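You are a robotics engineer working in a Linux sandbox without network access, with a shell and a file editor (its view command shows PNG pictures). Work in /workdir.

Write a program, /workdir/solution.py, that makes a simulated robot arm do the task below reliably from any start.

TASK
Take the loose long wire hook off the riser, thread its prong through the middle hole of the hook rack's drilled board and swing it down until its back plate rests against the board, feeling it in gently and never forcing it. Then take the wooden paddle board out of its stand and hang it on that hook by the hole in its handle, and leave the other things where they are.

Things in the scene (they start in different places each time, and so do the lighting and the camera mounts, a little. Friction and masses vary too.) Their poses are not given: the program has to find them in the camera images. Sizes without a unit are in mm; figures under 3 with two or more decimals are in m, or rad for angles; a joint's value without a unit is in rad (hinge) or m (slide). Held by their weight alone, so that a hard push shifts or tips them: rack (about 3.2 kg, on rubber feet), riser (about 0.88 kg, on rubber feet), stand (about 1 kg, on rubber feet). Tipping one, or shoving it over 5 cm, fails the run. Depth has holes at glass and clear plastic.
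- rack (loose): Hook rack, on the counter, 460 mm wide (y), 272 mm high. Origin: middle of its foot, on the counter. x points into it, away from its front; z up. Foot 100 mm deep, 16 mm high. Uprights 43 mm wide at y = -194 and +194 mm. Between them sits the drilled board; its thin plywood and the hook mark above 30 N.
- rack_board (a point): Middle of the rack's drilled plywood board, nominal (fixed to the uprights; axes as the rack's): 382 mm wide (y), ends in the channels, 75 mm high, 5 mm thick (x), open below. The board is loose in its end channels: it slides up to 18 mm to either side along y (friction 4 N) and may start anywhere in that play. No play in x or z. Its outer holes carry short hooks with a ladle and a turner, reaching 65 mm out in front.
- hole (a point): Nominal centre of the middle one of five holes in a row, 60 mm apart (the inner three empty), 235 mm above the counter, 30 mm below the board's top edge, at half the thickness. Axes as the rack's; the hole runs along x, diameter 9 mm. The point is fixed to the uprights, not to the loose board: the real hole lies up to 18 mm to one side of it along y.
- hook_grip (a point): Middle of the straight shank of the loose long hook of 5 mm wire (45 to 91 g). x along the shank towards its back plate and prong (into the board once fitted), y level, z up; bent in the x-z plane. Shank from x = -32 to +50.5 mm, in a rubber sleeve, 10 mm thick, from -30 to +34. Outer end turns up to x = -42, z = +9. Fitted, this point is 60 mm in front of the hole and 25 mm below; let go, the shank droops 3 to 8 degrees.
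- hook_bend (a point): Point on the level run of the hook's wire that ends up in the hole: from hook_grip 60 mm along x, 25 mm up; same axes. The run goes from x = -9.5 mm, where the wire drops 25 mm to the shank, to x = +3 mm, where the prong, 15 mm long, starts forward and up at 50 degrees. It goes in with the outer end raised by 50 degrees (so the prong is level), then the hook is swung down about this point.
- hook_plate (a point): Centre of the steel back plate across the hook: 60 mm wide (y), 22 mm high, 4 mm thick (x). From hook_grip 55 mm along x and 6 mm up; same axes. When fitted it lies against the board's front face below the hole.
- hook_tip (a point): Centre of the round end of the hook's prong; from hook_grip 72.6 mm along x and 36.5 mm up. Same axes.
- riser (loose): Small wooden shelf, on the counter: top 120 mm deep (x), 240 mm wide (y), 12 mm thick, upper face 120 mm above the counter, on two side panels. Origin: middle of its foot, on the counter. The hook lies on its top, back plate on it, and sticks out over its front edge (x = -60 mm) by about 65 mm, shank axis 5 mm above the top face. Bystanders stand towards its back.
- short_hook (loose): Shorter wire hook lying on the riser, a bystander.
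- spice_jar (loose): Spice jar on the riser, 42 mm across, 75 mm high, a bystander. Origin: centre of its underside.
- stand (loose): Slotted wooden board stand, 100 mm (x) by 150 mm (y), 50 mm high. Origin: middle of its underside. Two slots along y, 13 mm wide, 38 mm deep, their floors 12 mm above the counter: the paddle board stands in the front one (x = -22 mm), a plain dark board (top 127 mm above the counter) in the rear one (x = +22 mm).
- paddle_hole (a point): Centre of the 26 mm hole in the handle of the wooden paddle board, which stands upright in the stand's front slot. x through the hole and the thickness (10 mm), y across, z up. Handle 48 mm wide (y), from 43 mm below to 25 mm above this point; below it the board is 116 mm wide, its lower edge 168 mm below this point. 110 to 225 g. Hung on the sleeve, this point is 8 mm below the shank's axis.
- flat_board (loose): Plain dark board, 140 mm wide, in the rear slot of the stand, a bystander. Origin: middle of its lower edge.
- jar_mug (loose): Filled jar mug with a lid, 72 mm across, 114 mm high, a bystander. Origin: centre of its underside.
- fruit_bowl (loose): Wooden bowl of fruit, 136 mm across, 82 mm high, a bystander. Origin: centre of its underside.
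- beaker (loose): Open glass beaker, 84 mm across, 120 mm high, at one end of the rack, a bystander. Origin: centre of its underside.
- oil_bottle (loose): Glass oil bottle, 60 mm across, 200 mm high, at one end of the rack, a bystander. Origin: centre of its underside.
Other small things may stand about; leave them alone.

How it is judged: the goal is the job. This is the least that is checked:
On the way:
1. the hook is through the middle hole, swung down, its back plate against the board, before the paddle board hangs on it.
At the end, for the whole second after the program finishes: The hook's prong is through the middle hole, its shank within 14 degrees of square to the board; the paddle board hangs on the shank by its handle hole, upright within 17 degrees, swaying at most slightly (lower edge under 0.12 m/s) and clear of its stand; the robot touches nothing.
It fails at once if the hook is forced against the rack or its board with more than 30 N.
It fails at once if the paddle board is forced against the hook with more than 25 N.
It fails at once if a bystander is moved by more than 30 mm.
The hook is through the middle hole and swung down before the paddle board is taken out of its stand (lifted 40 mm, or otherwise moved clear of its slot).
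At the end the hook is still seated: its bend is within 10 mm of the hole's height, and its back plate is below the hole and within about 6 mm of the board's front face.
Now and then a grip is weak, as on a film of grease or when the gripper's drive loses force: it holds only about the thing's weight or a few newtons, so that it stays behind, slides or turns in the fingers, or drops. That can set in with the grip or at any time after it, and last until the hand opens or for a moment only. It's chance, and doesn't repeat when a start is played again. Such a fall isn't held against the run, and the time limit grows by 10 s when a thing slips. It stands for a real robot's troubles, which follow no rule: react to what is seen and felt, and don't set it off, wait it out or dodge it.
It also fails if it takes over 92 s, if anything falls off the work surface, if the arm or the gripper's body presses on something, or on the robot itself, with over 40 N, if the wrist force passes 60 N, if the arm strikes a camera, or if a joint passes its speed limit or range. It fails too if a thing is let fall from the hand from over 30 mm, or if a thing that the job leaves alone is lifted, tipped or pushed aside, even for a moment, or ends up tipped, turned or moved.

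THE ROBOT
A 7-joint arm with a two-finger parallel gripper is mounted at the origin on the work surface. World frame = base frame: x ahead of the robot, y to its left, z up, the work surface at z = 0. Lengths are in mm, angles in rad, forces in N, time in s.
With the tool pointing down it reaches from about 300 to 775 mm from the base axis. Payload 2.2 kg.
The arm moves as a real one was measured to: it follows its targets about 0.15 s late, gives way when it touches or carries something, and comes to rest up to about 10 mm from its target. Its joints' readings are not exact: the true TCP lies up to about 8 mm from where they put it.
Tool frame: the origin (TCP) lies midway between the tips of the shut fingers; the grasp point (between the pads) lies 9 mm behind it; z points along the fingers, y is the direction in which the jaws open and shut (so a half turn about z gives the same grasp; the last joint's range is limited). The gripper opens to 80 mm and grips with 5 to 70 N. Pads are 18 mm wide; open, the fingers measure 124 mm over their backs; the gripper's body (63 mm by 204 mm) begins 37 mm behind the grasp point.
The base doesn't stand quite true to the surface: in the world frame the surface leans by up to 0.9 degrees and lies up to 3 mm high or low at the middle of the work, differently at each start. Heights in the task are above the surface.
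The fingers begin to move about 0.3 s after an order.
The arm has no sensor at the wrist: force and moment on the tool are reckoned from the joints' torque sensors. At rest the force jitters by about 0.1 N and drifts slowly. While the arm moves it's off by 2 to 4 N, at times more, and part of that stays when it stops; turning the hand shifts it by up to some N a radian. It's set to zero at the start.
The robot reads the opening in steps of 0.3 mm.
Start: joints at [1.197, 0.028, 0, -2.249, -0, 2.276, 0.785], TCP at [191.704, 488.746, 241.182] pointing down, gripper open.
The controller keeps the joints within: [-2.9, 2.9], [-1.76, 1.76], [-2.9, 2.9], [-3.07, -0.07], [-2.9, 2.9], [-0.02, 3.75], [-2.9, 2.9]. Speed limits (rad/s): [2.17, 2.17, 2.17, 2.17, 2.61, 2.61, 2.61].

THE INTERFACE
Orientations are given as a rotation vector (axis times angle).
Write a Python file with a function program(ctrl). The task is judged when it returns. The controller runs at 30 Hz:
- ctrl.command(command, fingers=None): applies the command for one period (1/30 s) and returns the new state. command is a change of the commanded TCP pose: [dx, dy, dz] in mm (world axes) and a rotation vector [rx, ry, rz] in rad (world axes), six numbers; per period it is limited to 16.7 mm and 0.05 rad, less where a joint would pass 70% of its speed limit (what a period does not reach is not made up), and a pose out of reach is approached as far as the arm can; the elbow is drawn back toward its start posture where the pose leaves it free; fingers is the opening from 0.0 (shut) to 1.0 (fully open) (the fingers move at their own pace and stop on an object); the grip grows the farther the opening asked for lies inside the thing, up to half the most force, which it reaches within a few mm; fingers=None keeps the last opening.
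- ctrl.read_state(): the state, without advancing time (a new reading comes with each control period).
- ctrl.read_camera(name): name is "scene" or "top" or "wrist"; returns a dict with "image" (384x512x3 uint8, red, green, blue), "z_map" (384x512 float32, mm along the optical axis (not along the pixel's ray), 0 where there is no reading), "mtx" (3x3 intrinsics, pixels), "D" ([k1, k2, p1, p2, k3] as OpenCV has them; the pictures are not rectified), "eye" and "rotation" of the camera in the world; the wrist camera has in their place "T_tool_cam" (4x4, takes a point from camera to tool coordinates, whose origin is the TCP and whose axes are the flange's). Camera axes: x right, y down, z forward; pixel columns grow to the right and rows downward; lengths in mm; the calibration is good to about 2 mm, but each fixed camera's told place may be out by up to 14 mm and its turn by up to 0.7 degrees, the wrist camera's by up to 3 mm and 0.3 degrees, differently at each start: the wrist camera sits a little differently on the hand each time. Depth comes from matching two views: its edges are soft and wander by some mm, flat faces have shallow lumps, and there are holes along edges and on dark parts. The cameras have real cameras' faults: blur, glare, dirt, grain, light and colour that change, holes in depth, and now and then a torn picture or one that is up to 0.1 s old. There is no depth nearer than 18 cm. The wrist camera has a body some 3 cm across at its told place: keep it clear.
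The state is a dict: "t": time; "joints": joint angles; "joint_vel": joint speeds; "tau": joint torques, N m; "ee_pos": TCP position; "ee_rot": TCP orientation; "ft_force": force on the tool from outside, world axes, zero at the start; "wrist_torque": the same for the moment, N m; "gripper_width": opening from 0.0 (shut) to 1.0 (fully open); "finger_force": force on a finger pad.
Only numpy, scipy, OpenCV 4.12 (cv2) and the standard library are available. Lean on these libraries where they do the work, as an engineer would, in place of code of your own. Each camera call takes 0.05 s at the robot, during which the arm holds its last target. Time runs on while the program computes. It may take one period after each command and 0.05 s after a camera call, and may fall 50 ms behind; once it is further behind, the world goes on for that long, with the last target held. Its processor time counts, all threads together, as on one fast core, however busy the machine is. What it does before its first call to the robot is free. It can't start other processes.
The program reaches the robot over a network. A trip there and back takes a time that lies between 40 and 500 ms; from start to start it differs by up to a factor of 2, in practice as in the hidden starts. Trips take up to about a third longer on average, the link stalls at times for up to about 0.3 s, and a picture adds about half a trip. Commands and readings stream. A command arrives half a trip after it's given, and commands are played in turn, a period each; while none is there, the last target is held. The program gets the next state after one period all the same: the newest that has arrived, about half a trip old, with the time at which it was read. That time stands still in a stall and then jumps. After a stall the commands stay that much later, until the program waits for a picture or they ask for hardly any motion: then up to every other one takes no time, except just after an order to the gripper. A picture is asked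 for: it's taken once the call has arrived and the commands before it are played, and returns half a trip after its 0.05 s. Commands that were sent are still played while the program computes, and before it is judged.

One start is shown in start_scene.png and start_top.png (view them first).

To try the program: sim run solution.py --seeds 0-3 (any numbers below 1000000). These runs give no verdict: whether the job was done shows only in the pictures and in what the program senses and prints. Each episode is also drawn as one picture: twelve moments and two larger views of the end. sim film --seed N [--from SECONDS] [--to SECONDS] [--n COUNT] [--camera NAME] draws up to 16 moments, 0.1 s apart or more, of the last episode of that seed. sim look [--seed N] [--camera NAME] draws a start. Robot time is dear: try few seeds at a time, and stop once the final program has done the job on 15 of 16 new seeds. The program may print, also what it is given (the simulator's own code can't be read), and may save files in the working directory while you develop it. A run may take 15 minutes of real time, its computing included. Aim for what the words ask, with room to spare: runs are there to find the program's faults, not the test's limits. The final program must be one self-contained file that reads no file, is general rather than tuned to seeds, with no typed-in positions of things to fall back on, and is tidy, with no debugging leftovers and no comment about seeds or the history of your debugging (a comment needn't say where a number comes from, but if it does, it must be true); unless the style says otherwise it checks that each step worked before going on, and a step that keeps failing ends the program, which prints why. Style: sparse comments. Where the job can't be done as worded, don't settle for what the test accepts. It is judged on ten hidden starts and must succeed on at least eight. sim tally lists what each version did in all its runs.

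View /workdir/start_scene.png

View /workdir/start_top.png

```bash
cd /workdir; ls -la; sim --help; nproc; python3 -c "import numpy, scipy, cv2; print(numpy.__version__, scipy.__version__, cv2.__version__)"; pip list 2>/dev/null
```

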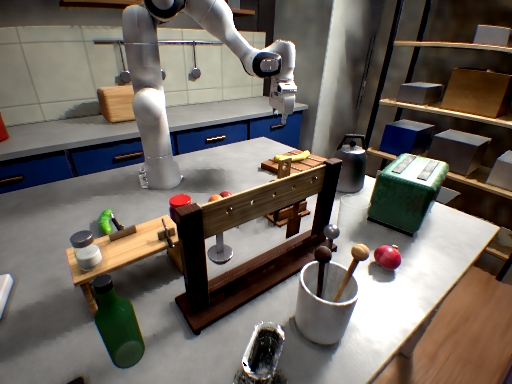

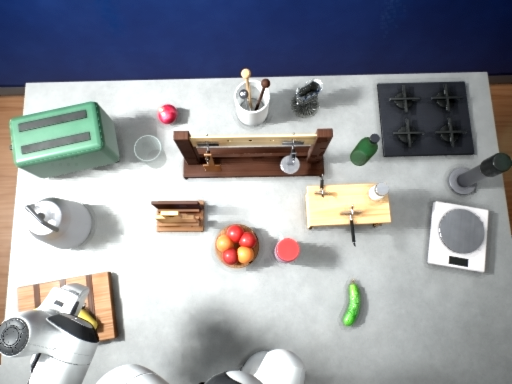

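```text
total 496
drwxr-xr-x  3 agent agent   4096 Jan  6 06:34 .
drwxr-xr-x 23 root  root    4096 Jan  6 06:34 ..
drwxr-xr-x  2 agent agent   4096 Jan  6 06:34 pics
-rw-r--r--  1 agent agent 272730 Jan  1  1970 start_scene.png
-rw-r--r--  1 agent agent 217227 Jan  1  1970 start_top.png
usage: sim [-h] {run,look,film,tally} ...

positional arguments:
  {run,look,film,tally}

options:
  -h, --help            show this help message and exit
4
2.3.5 1.16.1 4.12.0
```

```bash
cd /workdir; for c in run look film tally; do sim $c --help; done; ls pics; sim look --seed 1 --camera wrist; sim look --seed 1 --camera top; sim look --seed 2 --camera top;sim look --seed 3 --camera top; ls pics
```

```text
usage: sim run [-h] [--seeds SEEDS] [--film] program

positional arguments:
  program

options:
  -h, --help     show this help message and exit
  --seeds SEEDS
  --film
usage: sim look [-h] [--seed SEED] [--camera CAMERA]

options:
  -h, --help       show this help message and exit
  --seed SEED
  --camera CAMERA
usage: sim film [-h] [--seed SEED] [--from START] [--to STOP] [--n N]
                [--camera CAMERA]

options:
  -h, --help       show this help message and exit
  --seed SEED
  --from START
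  --to STOP
  --n N
  --camera CAMERA
usage: sim tally [-h] [program]

positional arguments:
  program

options:
  -h, --help  show this help message and exit
picture: /workdir/pics/look_1.png
picture: /workdir/pics/look_2.png
picture: /workdir/pics/look_3.png
picture: /workdir/pics/look_4.png
look_1.png
look_2.png
look_3.png
look_4.png
```

View /workdir/pics/look_1.png

View /workdir/pics/look_2.png

View /workdir/pics/look_3.png

View /workdir/pics/look_4.png

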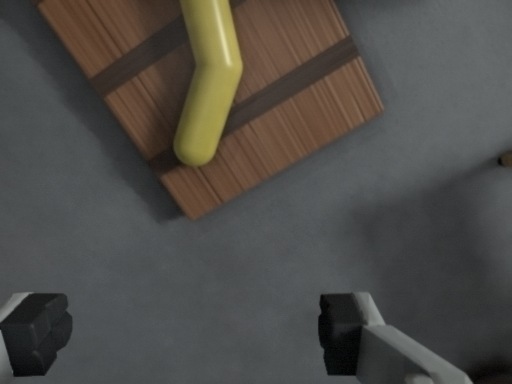

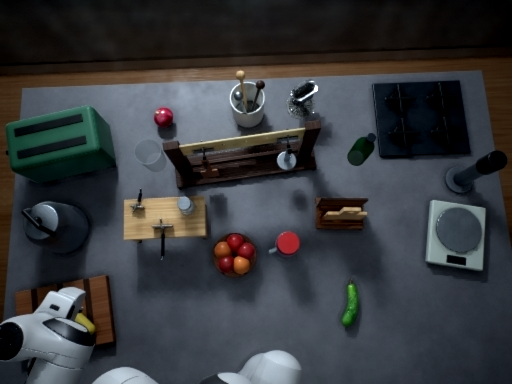

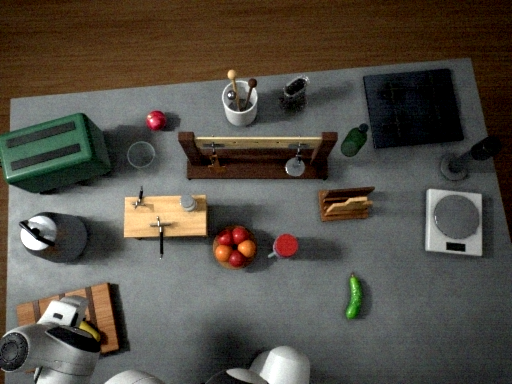

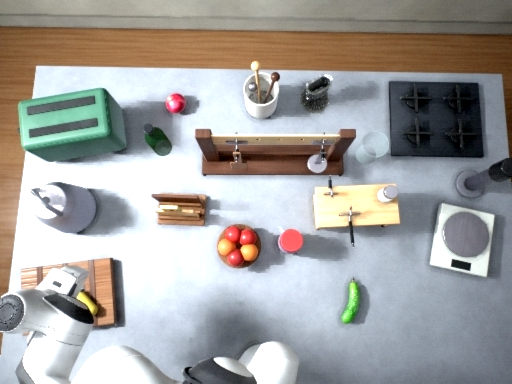

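```bash
cd /workdir; mkdir -p dev data; cat > dev/grab.py <<'E'
import numpy as np, pickle, time, os
def program(ctrl):
    s=ctrl.read_state(); print(s)
    out={'s':s}
    for n in ['top','scene','wrist','top']:
        c=ctrl.read_camera(n); out.setdefault(n,[]).append(c)
        print(n,{k:v for k,v in c.items() if k not in('image','z_map')}, ctrl.read_state()['t'])
    for i in range(5):
        print(ctrl.command([0]*6)['t'])
    pickle.dump(out,open('/workdir/data/g_%d.pkl'%(time.time()*1000),'wb'))
E
time sim run dev/grab.py --seeds 0; sim run dev/grab.py --seeds 1-5 > /tmp/o.txt; ls data; grep -v '^ ' /tmp/o.txt | cut -c1-100 | tail -30
```

```text
seed 0: ran (2.01 s)
  peaks (forces smoothed over 0.04 s; joint_speed as a share of its limit): {'wrist_N': 0.03, 'joint_speed': 0.0}
  printed:
    {'t': 0.0, 'joints': array([ 1.19689450e+00,  2.72187447e-02,  1.10966179e-04, -2.24996768e+00,
           -8.73953747e-08,  2.27615629e+00,  7.85410606e-01]), 'joint_vel': array([-0.00264135, -0.00107646, -0.00217083, -0.0006442 ,  0.00111978,
            0.00353032,  0.00034764]), 'tau': array([ -0.10031988, -29.39980102,  -0.06238575,  20.98793754,
             0.47062599,   2.34096172,   0.04260562]), 'ee_pos': array([191.52177199, 488.28919761, 240.85442405]), 'ee_rot': array([ 2.59505565e+00,  1.76964904e+00, -1.33923425e-03]), 'ft_force': array([0., 0., 0.]), 'wrist_torque': array([-0.00186936, -0.00120917, -0.00281181]), 'finger_force': 0.0, 'gripper_width': 1.0013043478260868}
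    top {'mtx': array([[431.68,   0.  , 255.5 ],
           [  0.  , 431.68, 191.5 ],
           [  0.  ,   0.  ,   1.  ]]), 'D': array([0., 0., 0., 0., 0.]), 'eye': array([ 288.6111501 ,   -8.76107964, 1360.0921778 ]), 'rotation': array([-2.07718254,  2.14329372, -0.20744473])} 0.1083
    scene {'mtx': array([[260.904,   0.   , 240.532],
           [  0.   , 259.832, 197.212],
           [  0.   ,   0.   ,   1.   ]]), 'D': array([ 0.023, -0.038,  0.   ,  0.   ,  0.   ]), 'eye': array([ 997.88150277, -320.12661693,  539.31312386]), 'rotation': array([-1.94556624, -1.03784003,  0.54378211])} 0.225
    wrist {'mtx': array([[345.29066667,   0.        , 255.5       ],
           [  0.        , 346.528     , 191.5       ],
           [  0.        ,   0.        ,   1.        ]]), 'D': array([-0.06029,  0.06   ,  0.     ,  0.     ,  0.     ]), 'T_tool_cam': array([[ 2.07460236e-04, -9.43791020e-01, -3.30542686e-01,
             7.14647831e+01],
           [ 9.99999968e-01,  1.47970888e-04,  2.05137299e-04,
             1.72920458e+01],
           [-1.44696046e-04, -3.30542718e-01,  9.43791021e-01,
            -9.20615094e+01],
           [ 0.00000000e+00,  0.00000000e+00,  0.00000000e+00,
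             1.00000000e+00]])} 0.3583
    top {'mtx': array([[431.68,   0.  , 255.5 ],
           [  0.  , 431.68, 191.5 ],
           [  0.  ,   0.  ,   1.  ]]), 'D': array([0., 0., 0., 0., 0.]), 'eye': array([ 288.6111501 ,   -8.76107964, 1360.0921778 ]), 'rotation': array([-2.07718254,  2.14329372, -0.20744473])} 0.4833
    0.5167
    0.55
    0.5833
    0.6167
    0.65
seed 0 drawn, picture: /workdir/pics/film_1_0.png
1 run
g_1799217311496.pkl
g_1799217326586.pkl
g_1799217326996.pkl
g_1799217328235.pkl
g_1799217329845.pkl
g_1799217337087.pkl
seed 1: ran (2.06 s)
seed 2: ran (2.12 s)
seed 3: ran (2.03 s)
seed 4: ran (1.97 s)
seed 5: ran (2.13 s)
seed 1 drawn, picture: /workdir/pics/film_6_1.png
seed 2 drawn, picture: /workdir/pics/film_6_2.png
seed 3 drawn, picture: /workdir/pics/film_6_3.png
seed 4 drawn, picture: /workdir/pics/film_6_4.png
seed 5 drawn, picture: /workdir/pics/film_6_5.png
5 run

real	0m12.921s
user	0m0.056s
sys	0m0.000s
```

```bash
cd /workdir; cat > dev/v.py <<'E'
import numpy as np, pickle, glob, cv2
from scipy.spatial.transform import Rotation as Rot
def cloud(c):
    z=c['z_map'];h,w=z.shape
    u,v=np.meshgrid(np.arange(w),np.arange(h))
    n=cv2.undistortPoints(np.stack([u,v],-1).reshape(-1,1,2).astype(np.float64),c['mtx'],c['D']).reshape(h,w,2)
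    P=np.dstack([n*z[...,None],z])
    return P@Rot.from_rotvec(c['rotation']).as_matrix().T+c['eye']
rows=[]
for f in sorted(glob.glob('data/g_*'))[:6]:
    d=pickle.load(open(f,'rb')); c=d['top'][0]; P=cloud(c)
    H=cv2.applyColorMap(np.clip(P[...,2]/300*255,0,255).astype(np.uint8),cv2.COLORMAP_TURBO); H[c['z_map']==0]=0
    im=c['image'][...,::-1]
    rows.append(cv2.resize(np.hstack([im[100:280,110:420],H[100:280,110:420]]),None,fx=2.5,fy=2.5,interpolation=cv2.INTER_NEAREST))
    print(c['eye'],d['wrist'][0]['T_tool_cam'][:3,3], d['scene'][0]['eye'], c['mtx'][0,0],d['wrist'][0]['mtx'][0,0], d['wrist'][0]['D'])
cv2.imwrite('/tmp/a.png',np.vstack(rows[:3]));cv2.imwrite('/tmp/b.png',np.vstack(rows[3:]))
E
python3 dev/v.py; grep -E '^    (top|scene|wrist) ' /tmp/o.txt | wc -l; grep -E '\} [0-9.]+$' /tmp/o.txt | sed 's/.*} //' | paste - - - -
```

View /tmp/a.png

View /tmp/b.png

View /workdir/pics/film_1_0.png

```text
[ 288.6111501    -8.76107964 1360.0921778 ] [ 71.46478306  17.29204579 -92.06150945] [ 997.88150277 -320.12661693  539.31312386] 431.68000000000006 345.29066666666665 [-0.06029  0.06     0.       0.       0.     ]
[ 270.81332382    7.0454931  1379.63477241] [ 71.46410925  17.29125171 -92.0629668 ] [1008.55750731 -318.8905764   522.66245078] 431.68000000000006 345.29066666666665 [-0.06029  0.06     0.       0.       0.     ]
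[ 277.92539574   17.31617921 1375.23721767] [ 71.46499175  17.29175317 -92.06359281] [1010.07369738 -334.28754394  487.64338897] 431.68000000000006 345.29066666666665 [-0.06029  0.06     0.       0.       0.     ]
[ 275.6440921    14.89355871 1385.29032718] [ 71.46262895  17.2896878  -92.06537888] [1013.1140028  -308.37946827  514.73370706] 431.68000000000006 345.29066666666665 [-0.06029  0.06     0.       0.       0.     ]
[ 275.67110427    5.56048332 1377.33903487] [ 71.46588506  17.29236875 -92.06372394] [1017.6629542  -292.59229201  525.16169604] 431.68000000000006 345.29066666666665 [-0.06029  0.06     0.       0.       0.     ]
[ 275.34083128    7.86670731 1361.37138033] [ 71.46241131  17.28979883 -92.06410155] [1008.02673287 -329.45222893  516.69940875] 431.68000000000006 345.29066666666665 [-0.06029  0.06     0.       0.       0.     ]
20
0.1083	0.2417	0.3833	0.5167
0.2167	0.3417	0.4667	0.5917
0.1083	0.2333	0.375	0.5083
0.1083	0.2083	0.3333	0.4417
0.1	0.375	0.5	0.6083
```

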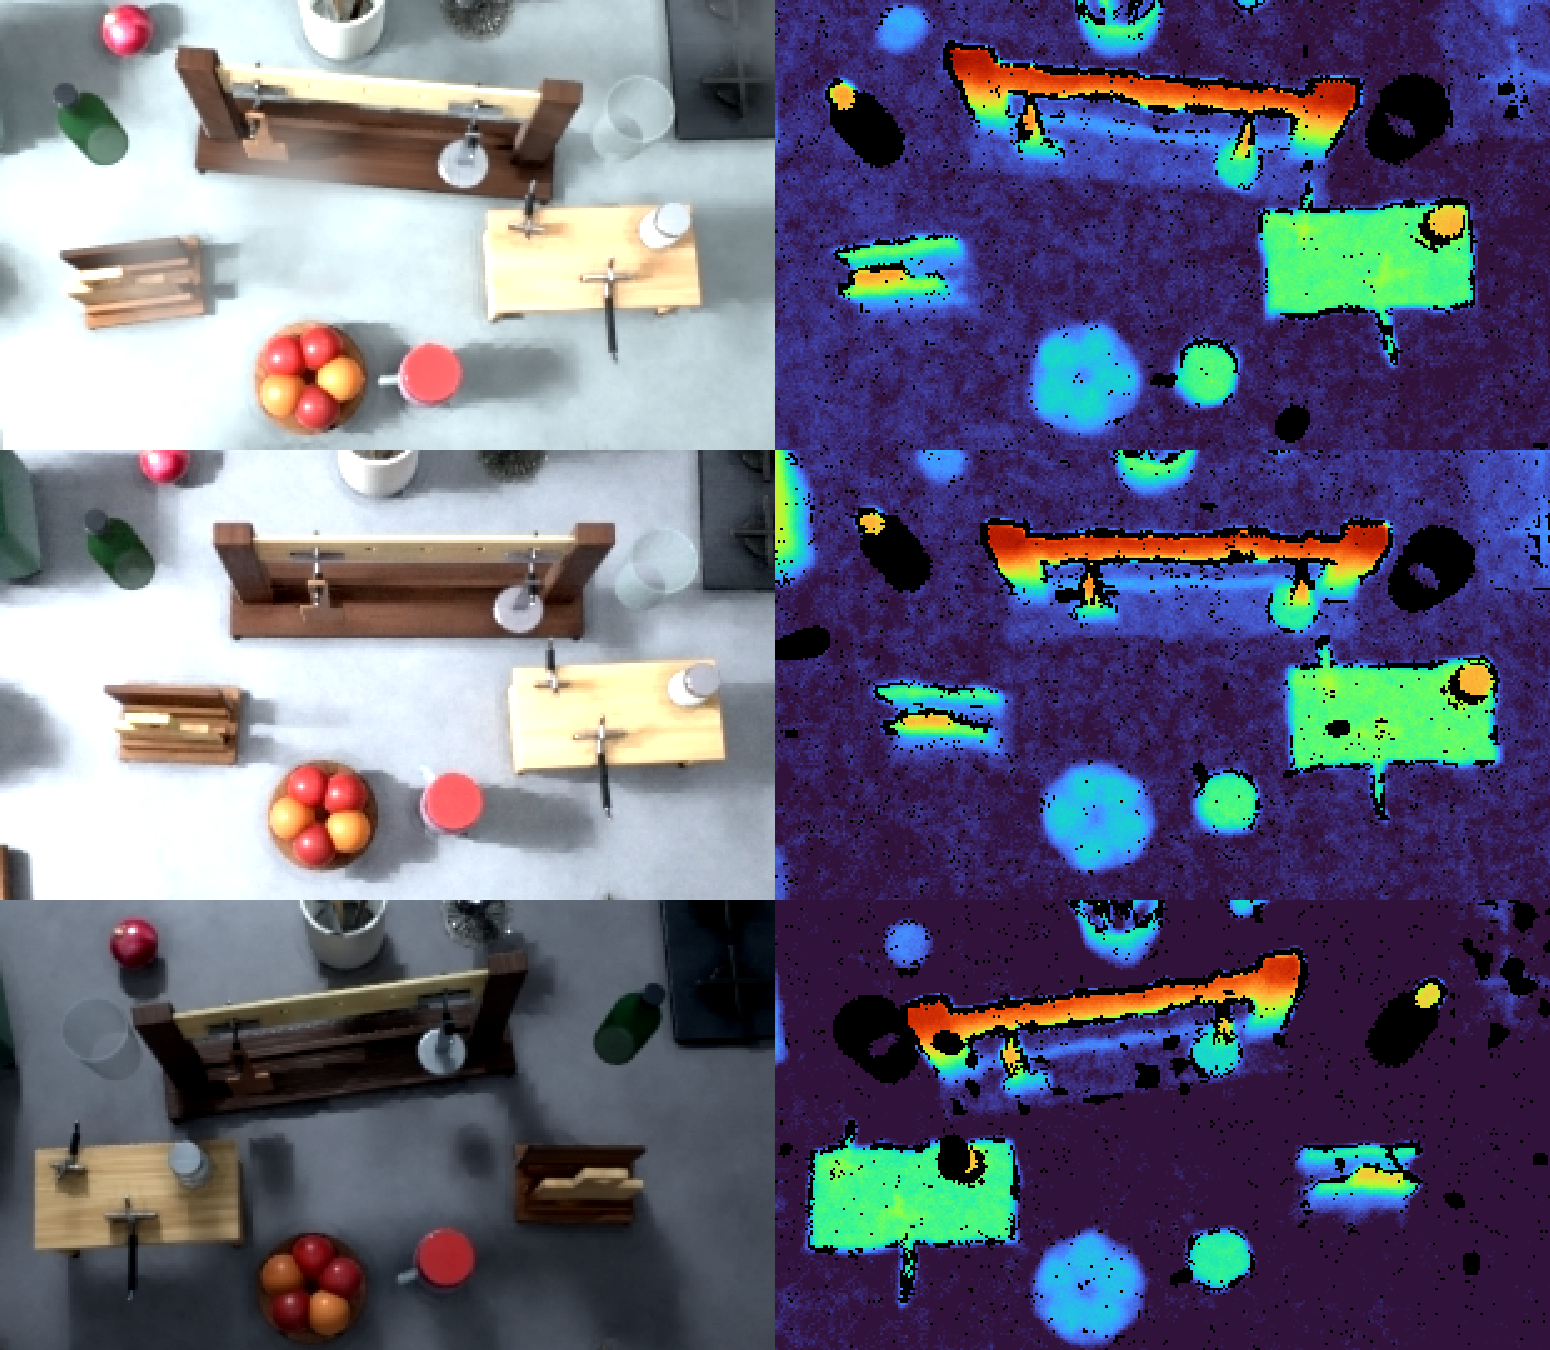

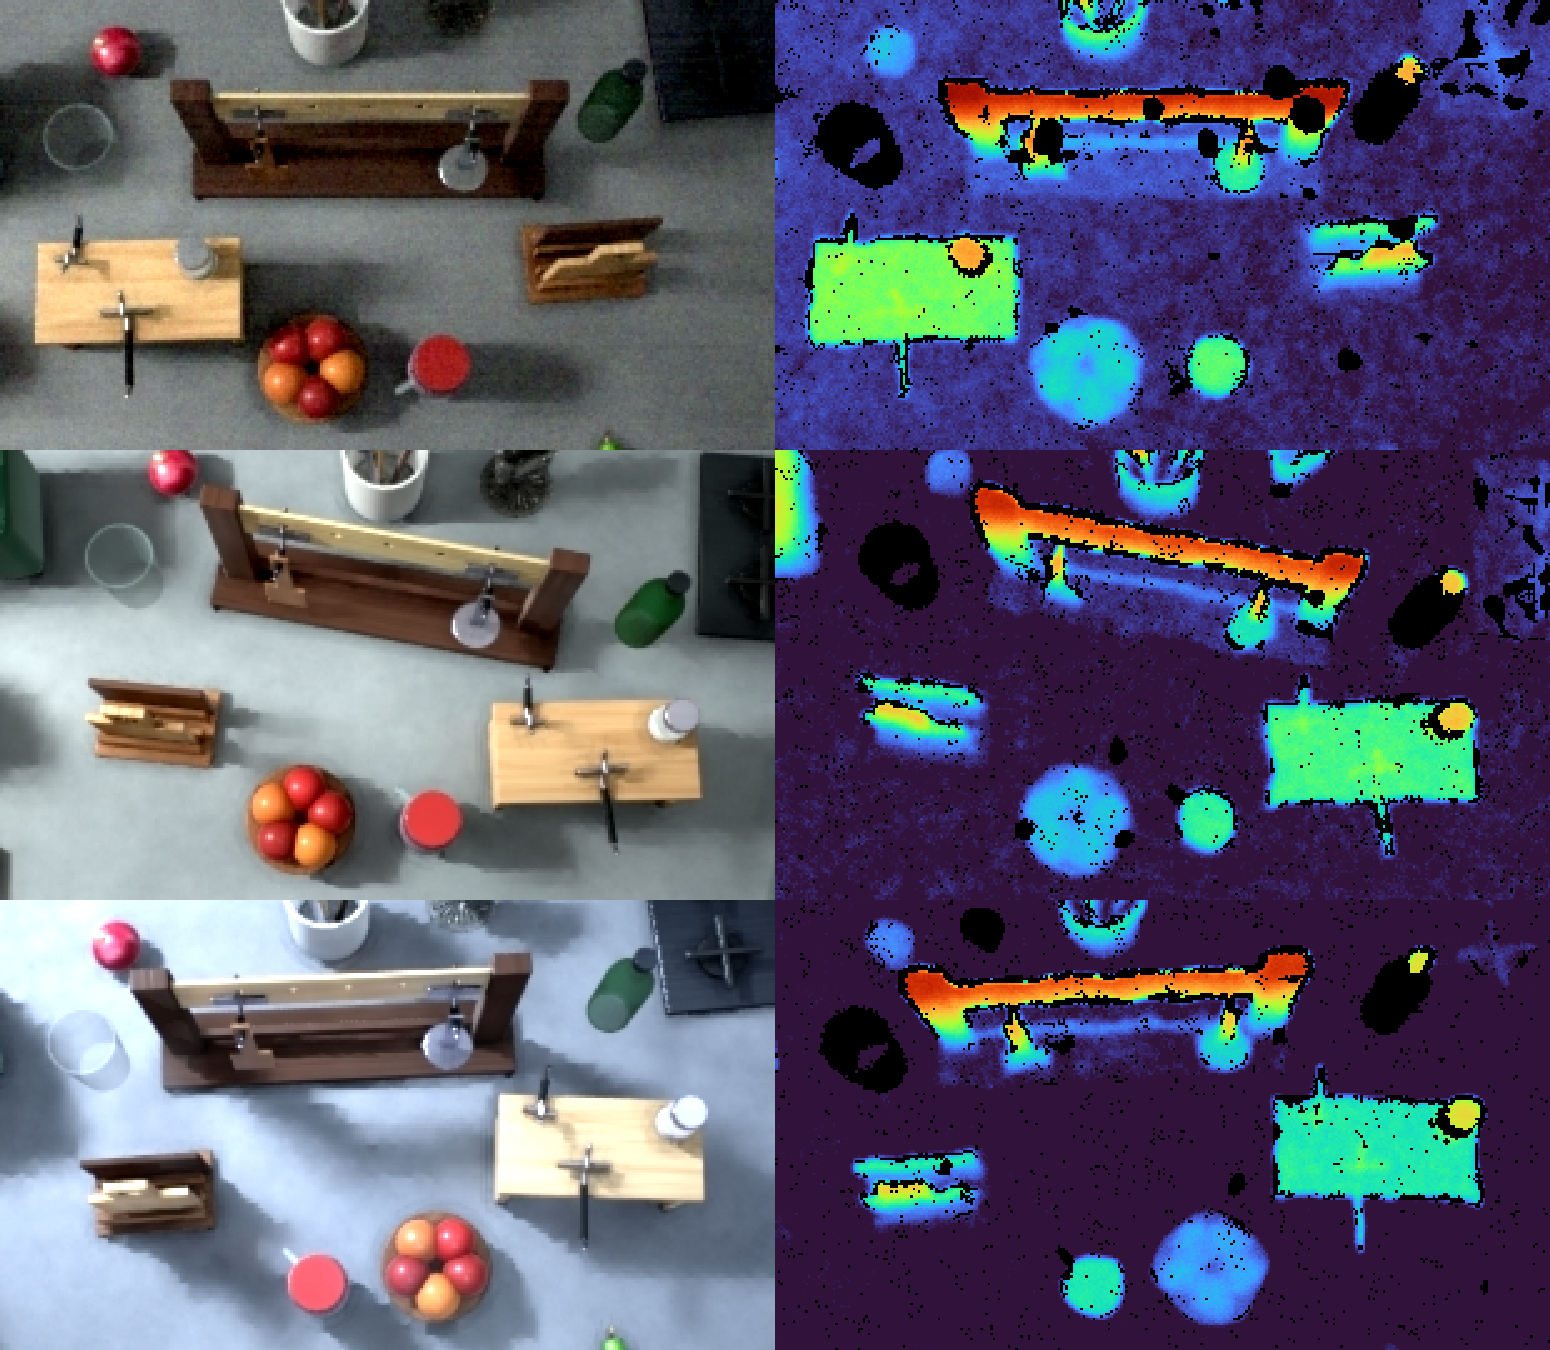

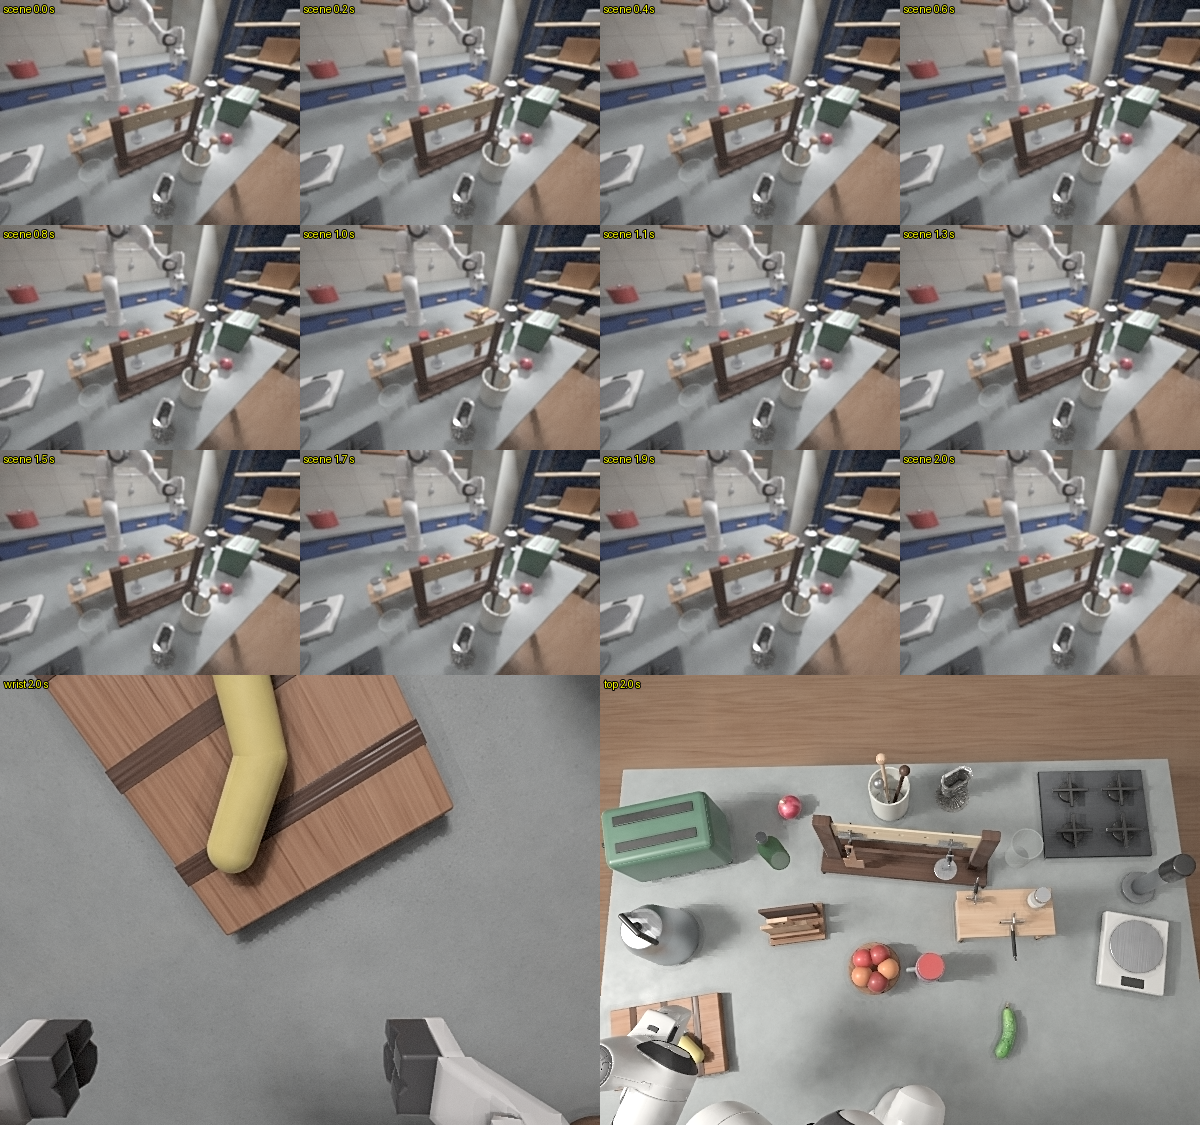

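```bash
cd /workdir; cat > dev/coarse.py <<'E'
import numpy as np, cv2
from scipy.spatial.transform import Rotation as Rot
_rays={}
def rays(c):
    key=c['mtx'].tobytes()
    if key not in _rays:
        h,w=c['z_map'].shape
        uv=np.dstack(np.meshgrid(np.arange(w),np.arange(h))).astype(np.float64)
        n=cv2.undistortPoints(uv.reshape(-1,1,2),c['mtx'],c['D']).reshape(h,w,2)
        _rays[key]=np.dstack([n,np.ones((h,w))]).astype(np.float32)
    return _rays[key]
def survey(c):
    z=c['z_map']
    P=(rays(c)*z[...,None])@Rot.from_rotvec(c['rotation']).as_matrix().T+c['eye']
    ok=(z>0)&(P[...,0]>200)&(P[...,0]<850)&(abs(P[...,1])<520)
    Q=P[ok][::7]; A=np.c_[Q[:,:2],np.ones(len(Q))]
    k=np.array([0,0,np.percentile(Q[:,2],35)])
    for tol in (25,12,7,5):
        m=abs(Q[:,2]-A@k)<tol; k=np.linalg.lstsq(A[m],Q[m,2],rcond=None)[0]
    H=np.where(ok,P[...,2]-P[...,:2]@k[:2]-k[2],-99)
    print('plane',k)
    for lo,hi in((225,290),(108,132),(160,215)):
        n,lab,st,_=cv2.connectedComponentsWithStats(cv2.morphologyEx(((H>lo)&(H<hi)).astype(np.uint8),cv2.MORPH_CLOSE,np.ones((3,3))))
        for i in range(1,n):
            m=(lab==i)&(H>lo)&(H<hi)
            if m.sum()<25: continue
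            r=cv2.minAreaRect(P[m][:,:2].astype(np.float32))
            print('  ',lo,m.sum(),np.round(r[0]),np.round(r[1]),round(r[2],1),np.round(np.percentile(H[m],[50,90])))
if __name__=='__main__':
    import pickle,glob
    for f in sorted(glob.glob('data/g_*'))[:6]:
        survey(pickle.load(open(f,'rb'))['top'][0])
E
python3 dev/coarse.py
cat > dev/kin.py <<'E'
import numpy as np
from scipy.spatial.transform import Rotation as Rot
DH=[(0,333,0),(0,0,-np.pi/2),(0,316,np.pi/2),(82.5,0,np.pi/2),(-82.5,384,-np.pi/2),(0,0,np.pi/2),(88,0,np.pi/2)]
def fk(q,L=107+112.4):
    T=np.eye(4);Ts=[]
    for (a,d,al),t in zip(DH,q):
        ca,sa,c,s=np.cos(al),np.sin(al),np.cos(t),np.sin(t)
        T=T@np.array([[c,-s,0,a],[s*ca,c*ca,-sa,-d*sa],[s*sa,c*sa,ca,d*ca],[0,0,0,1]]);Ts.append(T)
    E=np.eye(4);E[:3,:3]=Rot.from_rotvec([0,0,-np.pi/4]).as_matrix();E[2,3]=L
    return T@E,Ts
q0=np.array([1.197,0.028,0,-2.249,0,2.276,0.785])
def ik(p,R,q=None):
    q=np.array([np.arctan2(p[1],p[0]),0,0,-2.25,0,2.3,.785]) if q is None else q.copy()
    for i in range(300):
        T,Ts=fk(q)
        e=np.r_[(p-T[:3,3])/1000,Rot.from_matrix(R@T[:3,:3].T).as_rotvec()]
        J=np.array([np.r_[np.cross(t[:3,2],(T[:3,3]-t[:3,3])/1000),t[:3,2]] for t in Ts]).T
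        Jp=J.T@np.linalg.inv(J@J.T+1e-5*np.eye(6))
        w=np.array([0,0,1,0,0,0,0])
        q=q+0.3*Jp@e+0.1*(np.eye(7)-Jp@J)@((q0-q)*w)
    return q,np.linalg.svd(J)[1][-1],np.abs(e).max()
def tool(yaw,th): return Rot.from_euler('ZYX',[yaw,-th,np.pi]).as_matrix()
if __name__=='__main__':
    np.set_printoptions(precision=2,suppress=True)
    print(fk(q0)[0])
    for th in (0,30,45,60,75):
        for p in([440,280,125],[440,-280,125],[500,250,180],[620,0,210]):
            print(th,p,*ik(np.array(p,float),tool(0,np.radians(th))))
E
python3 dev/kin.py
```

```text
plane [1.26545434e-04 9.49250985e-03 7.29149399e+00]
   225 1131 [683. -22.] [433.  42.] 82.3 [249. 271.]
   225 29 [239. 458.] [ 9. 47.] 58.0 [276. 287.]
   108 177 [737. 471.] [ 56. 157.] 74.7 [121. 129.]
   108 54 [796.  14.] [15. 64.] 2.1 [114. 120.]
   108 40 [696. 172.] [20. 43.] 9.1 [120. 129.]
   108 39 [ 647. -210.] [46. 10.] 72.1 [121. 131.]
   108 2678 [ 495. -269.] [138. 237.] 1.6 [120. 125.]
   108 136 [532. 280.] [ 12. 128.] 6.1 [118. 123.]
   108 81 [488. 286.] [ 18. 112.] 3.1 [122. 129.]
   108 294 [375. -77.] [50. 57.] 81.5 [115. 119.]
   160 44 [831.  39.] [21. 41.] 80.2 [199. 214.]
   160 1079 [750. 486.] [167.  69.] 1.1 [176. 183.]
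   160 70 [697. 331.] [41. 22.] 30.6 [192. 199.]
   160 99 [692. 160.] [67. 10.] 83.7 [191. 211.]
   160 273 [670. -75.] [325.  18.] 81.5 [196. 213.]
   160 40 [663. 118.] [36. 12.] 9.9 [200. 211.]
   160 34 [ 637. -126.] [ 9. 39.] 86.2 [189. 209.]
   160 133 [ 534. -345.] [32. 48.] 59.6 [192. 199.]
   160 113 [487. 289.] [58. 17.] 85.0 [190. 201.]
plane [ 0.01258512 -0.00357994  0.26461686]
   225 1061 [652. -32.] [ 39. 438.] 1.2 [249. 268.]
   108 169 [723. 466.] [ 68. 168.] 75.0 [121. 130.]
   108 92 [791.  12.] [79. 28.] 81.1 [115. 122.]
   108 28 [639. 155.] [18. 39.] 29.5 [120. 129.]
   108 33 [ 644. -218.] [37. 16.] 75.3 [119. 128.]
   108 34 [ 618. -162.] [31. 18.] 40.7 [116. 130.]
   108 2406 [ 492. -280.] [132. 236.] 1.6 [120. 125.]
   108 102 [498. 261.] [132.  10.] 89.7 [114. 120.]
   108 69 [456. 256.] [108.  13.] 89.4 [125. 129.]
   108 267 [378. -88.] [53. 53.] 89.4 [114. 118.]
   160 44 [823.  35.] [47. 27.] 1.4 [192. 211.]
   160 1118 [732. 488.] [161.  73.] 3.5 [177. 182.]
   160 53 [684. 333.] [29. 22.] 56.5 [189. 196.]
   160 33 [ 651. -119.] [65. 12.] 78.8 [199. 212.]
   160 82 [646.  -1.] [ 14. 159.] 3.9 [195. 213.]
   160 101 [639. 146.] [15. 81.] 7.7 [190. 209.]
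   160 103 [ 643. -206.] [78. 13.] 84.6 [194. 213.]
   160 26 [614.  80.] [33. 11.] 20.5 [203. 211.]
   160 34 [ 610. -164.] [15. 13.] 57.0 [187. 204.]
   160 131 [ 513. -358.] [35. 43.] 40.7 [194. 198.]
   160 88 [456. 256.] [14. 50.] 1.3 [186. 196.]
plane [-0.01151419  0.00872312  1.26442798]
   225 1059 [660.  53.] [ 42. 433.] 7.1 [248. 269.]
   108 38 [784.  37.] [14. 63.] 4.9 [113. 117.]
   108 133 [725. 491.] [ 41. 152.] 84.5 [120. 129.]
   108 35 [ 666. -137.] [38. 15.] 74.0 [121. 131.]
   108 36 [631. 248.] [19. 49.] 21.3 [120. 130.]
   108 2461 [463. 298.] [235. 137.] 86.7 [120. 126.]
   108 89 [ 496. -240.] [124.  10.] 88.3 [114. 119.]
   108 86 [ 458. -240.] [110.  17.] 86.6 [122. 130.]
   108 269 [378. -63.] [51. 57.] 11.0 [113. 117.]
   160 38 [837.  -1.] [24. 24.] 84.4 [194. 210.]
   160 631 [727. 496.] [157.  48.] 0.1 [176. 182.]
   160 67 [ 666. -316.] [19. 37.] 44.3 [193. 198.]
   160 101 [ 670. -125.] [77. 15.] 89.2 [195. 211.]
   160 128 [659.  49.] [ 13. 177.] 6.5 [200. 213.]
   160 50 [645. 188.] [13. 75.] 9.6 [202. 213.]
   160 30 [625. 262.] [25.  6.] 71.6 [180. 204.]
   160 47 [616. 169.] [40. 16.] 11.0 [196. 210.]
   160 102 [ 459. -244.] [54. 17.] 83.1 [184. 198.]
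plane [0.00784936 0.01297261 7.06453427]
   225 526 [677.  94.] [224.  35.] 80.3 [248. 270.]
   225 398 [ 659. -134.] [209.  31.] 82.4 [250. 271.]
   108 41 [805.  34.] [57. 14.] 76.9 [112. 117.]
   108 112 [706. 472.] [ 47. 118.] 63.4 [120. 130.]
   108 38 [ 642. -207.] [39. 12.] 70.2 [122. 129.]
   108 25 [678. 177.] [37.  6.] 72.2 [121. 128.]
   108 34 [ 621. -131.] [28. 33.] 81.3 [116. 128.]
   108 57 [ 528. -258.] [72. 11.] 84.8 [115. 119.]
   108 2641 [506. 274.] [237. 120.] 83.8 [120. 125.]
   108 83 [ 483. -277.] [107.  18.] 87.6 [121. 130.]
   108 282 [382. -75.] [53. 59.] 7.4 [115. 120.]
   160 992 [746. 486.] [164.  68.] 0.1 [177. 182.]
   160 55 [ 695. -331.] [22. 43.] 54.1 [194. 199.]
   160 128 [ 639. -109.] [152.  50.] 81.8 [195. 212.]
   160 240 [661.  93.] [ 56. 213.] 2.3 [196. 212.]
   160 125 [528. 197.] [44. 32.] 58.0 [195. 200.]
   160 100 [ 482. -280.] [18. 53.] 4.1 [184. 197.]
plane [-1.08064933e-02 -1.86461736e-03  4.09760910e+00]
   225 1069 [677.   1.] [430.  38.] 83.8 [246. 269.]
   225 25 [225. 461.] [11. 43.] 57.5 [271. 287.]
   108 159 [725. 476.] [ 59. 168.] 79.4 [120. 129.]
   108 43 [684. 191.] [26. 45.] 16.2 [120. 128.]
   108 43 [ 647. -197.] [18. 53.] 14.0 [118. 128.]
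   108 111 [505. 284.] [129.  12.] 87.3 [116. 122.]
   108 2522 [ 478. -259.] [129. 238.] 4.3 [119. 125.]
   108 86 [461. 281.] [111.  17.] 88.4 [122. 129.]
   108 224 [378. -72.] [55. 47.] 5.1 [113. 118.]
   160 33 [835. -20.] [29. 19.] 2.0 [193. 211.]
   160 931 [729. 487.] [154.  66.] 0.2 [175. 181.]
   160 42 [812.  43.] [48. 21.] 3.8 [196. 211.]
   160 283 [675.  40.] [350.  21.] 83.8 [197. 213.]
   160 36 [655. 128.] [32. 12.] 11.1 [192. 210.]
   160 59 [ 667. -331.] [24. 34.] 42.2 [196. 200.]
   160 70 [ 644. -178.] [11. 71.] 4.7 [201. 213.]
   160 95 [466. 288.] [60. 15.] 76.3 [184. 195.]
   160 113 [ 507. -338.] [30. 43.] 37.6 [192. 198.]
plane [ 1.95788523e-03  1.23269004e-02 -1.34555425e+01]
   225 1128 [679.  17.] [435.  43.] 86.2 [250. 274.]
   108 50 [794.  15.] [18. 70.] 5.0 [113. 116.]
   108 158 [725. 472.] [ 56. 152.] 74.0 [122. 130.]
   108 37 [ 661. -172.] [44. 18.] 72.8 [121. 131.]
   108 25 [680. 215.] [40. 15.] 87.7 [118. 127.]
   108 44 [ 635. -116.] [30. 32.] 59.8 [114. 128.]
   108 2452 [ 483. -278.] [237. 122.] 79.6 [120. 126.]
   108 82 [522. 284.] [95.  9.] 88.1 [114. 120.]
   108 85 [480. 271.] [115.  14.] 88.7 [122. 130.]
   108 310 [356.  74.] [55. 52.] 83.8 [115. 119.]
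   160 38 [824.  40.] [40. 24.] 6.0 [196. 210.]
   160 1014 [743. 489.] [150.  67.] 2.3 [177. 183.]
   160 47 [ 685. -343.] [16. 40.] 55.1 [192. 196.]
   160 93 [677.  22.] [150.  16.] 87.4 [200. 213.]
   160 83 [ 657. -161.] [67. 12.] 88.1 [191. 211.]
   160 110 [681. 190.] [17. 84.] 8.8 [190. 210.]
   160 53 [657. 132.] [38. 17.] 21.7 [190. 212.]
   160 39 [ 635. -115.] [12. 29.] 86.7 [193. 207.]
   160 119 [ 501. -367.] [34. 46.] 49.7 [193. 199.]
   160 82 [481. 275.] [55. 11.] 89.0 [185. 197.]
[[  0.36   0.93  -0.   191.63]
 [  0.93  -0.36  -0.   488.55]
 [ -0.    -0.    -1.   240.65]
 [  0.     0.     0.     1.  ]]
0 [440, 280, 125] [ 0.57  0.24 -0.   -2.33  0.    2.56  1.35] 0.2191869473884495 1.2227019396959803e-13
0 [440, -280, 125] [-0.57  0.24  0.   -2.33 -0.    2.56  0.22] 0.21918694738844915 1.21985976875294e-13
0 [500, 250, 180] [ 0.46  0.22 -0.   -2.17  0.    2.39  1.25] 0.20704499931363046 2.972910806420259e-14
0 [620, 0, 210] [ 0.    0.33 -0.   -1.92  0.    2.25  0.79] 0.18328098697764955 9.883980136409303e-17
30 [440, 280, 125] [ 0.51  0.21 -0.   -2.43 -1.43  2.89  2.66] 0.09930248221331113 4.354774318926502e-13
30 [440, -280, 125] [-0.51  0.21  0.   -2.43  1.43  2.89 -1.09] 0.09930248221391343 4.3525005821720697e-13
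30 [500, 250, 180] [ 0.41  0.15 -0.   -2.4  -1.07  2.91  2.2 ] 0.10064038771038175 4.539515430224128e-13
30 [620, 0, 210] [ 0.    0.21 -0.   -2.32  0.    3.06  0.79] 0.10507624586176477 6.090769951949875e-13
45 [440, 280, 125] [ 0.59  0.21 -0.   -2.43 -1.98  2.7   3.25] 0.144016262827096 6.281197784119286e-14
45 [440, -280, 125] [-0.59  0.21  0.   -2.43  1.98  2.7  -1.68] 0.14401626283071184 6.252776074688882e-14
45 [500, 250, 180] [ 0.44  0.15 -0.   -2.36 -1.88  2.82  3.  ] 0.11981164568407711 3.89945853385143e-14
45 [620, 0, 210] [-0.    0.27  0.   -2.43  0.    3.49  0.79] 0.10001259257319511 5.265458307195998e-13
60 [440, 280, 125] [ 0.7   0.22 -0.   -2.5  -2.19  2.38  3.54] 0.20032976900924068 1.85934823093703e-13
60 [440, -280, 125] [-0.7   0.22  0.   -2.5   2.19  2.38 -1.97] 0.20032976895730287 1.9036860976484605e-13
60 [500, 250, 180] [ 0.54  0.15 -0.   -2.42 -2.25  2.54  3.42] 0.18073079591232336 1.3153567124390975e-13
60 [620, 0, 210] [-0.    0.41  0.   -2.45  0.    3.91  0.79] 0.18212852042735295 1.1409072973952889e-15
75 [440, 280, 125] [ 0.98  2.6   0.   -4.92  2.06  4.27 11.26] 0.1776228069033862 2.7619307729764842e-11
75 [440, -280, 125] [-0.98  2.6  -0.   -4.92 -2.06  4.27 -9.68] 0.1776227447918917 3.249942892580293e-11
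75 [500, 250, 180] [-5.52  0.67  0.   -2.41  0.78  4.41  7.02] 0.20428722557052967 2.6432508093421346e-09
75 [620, 0, 210] [ 0.    0.59 -0.   -2.39 -0.    4.3   0.79] 0.2264515779919489 1.5321029667655477e-14
```

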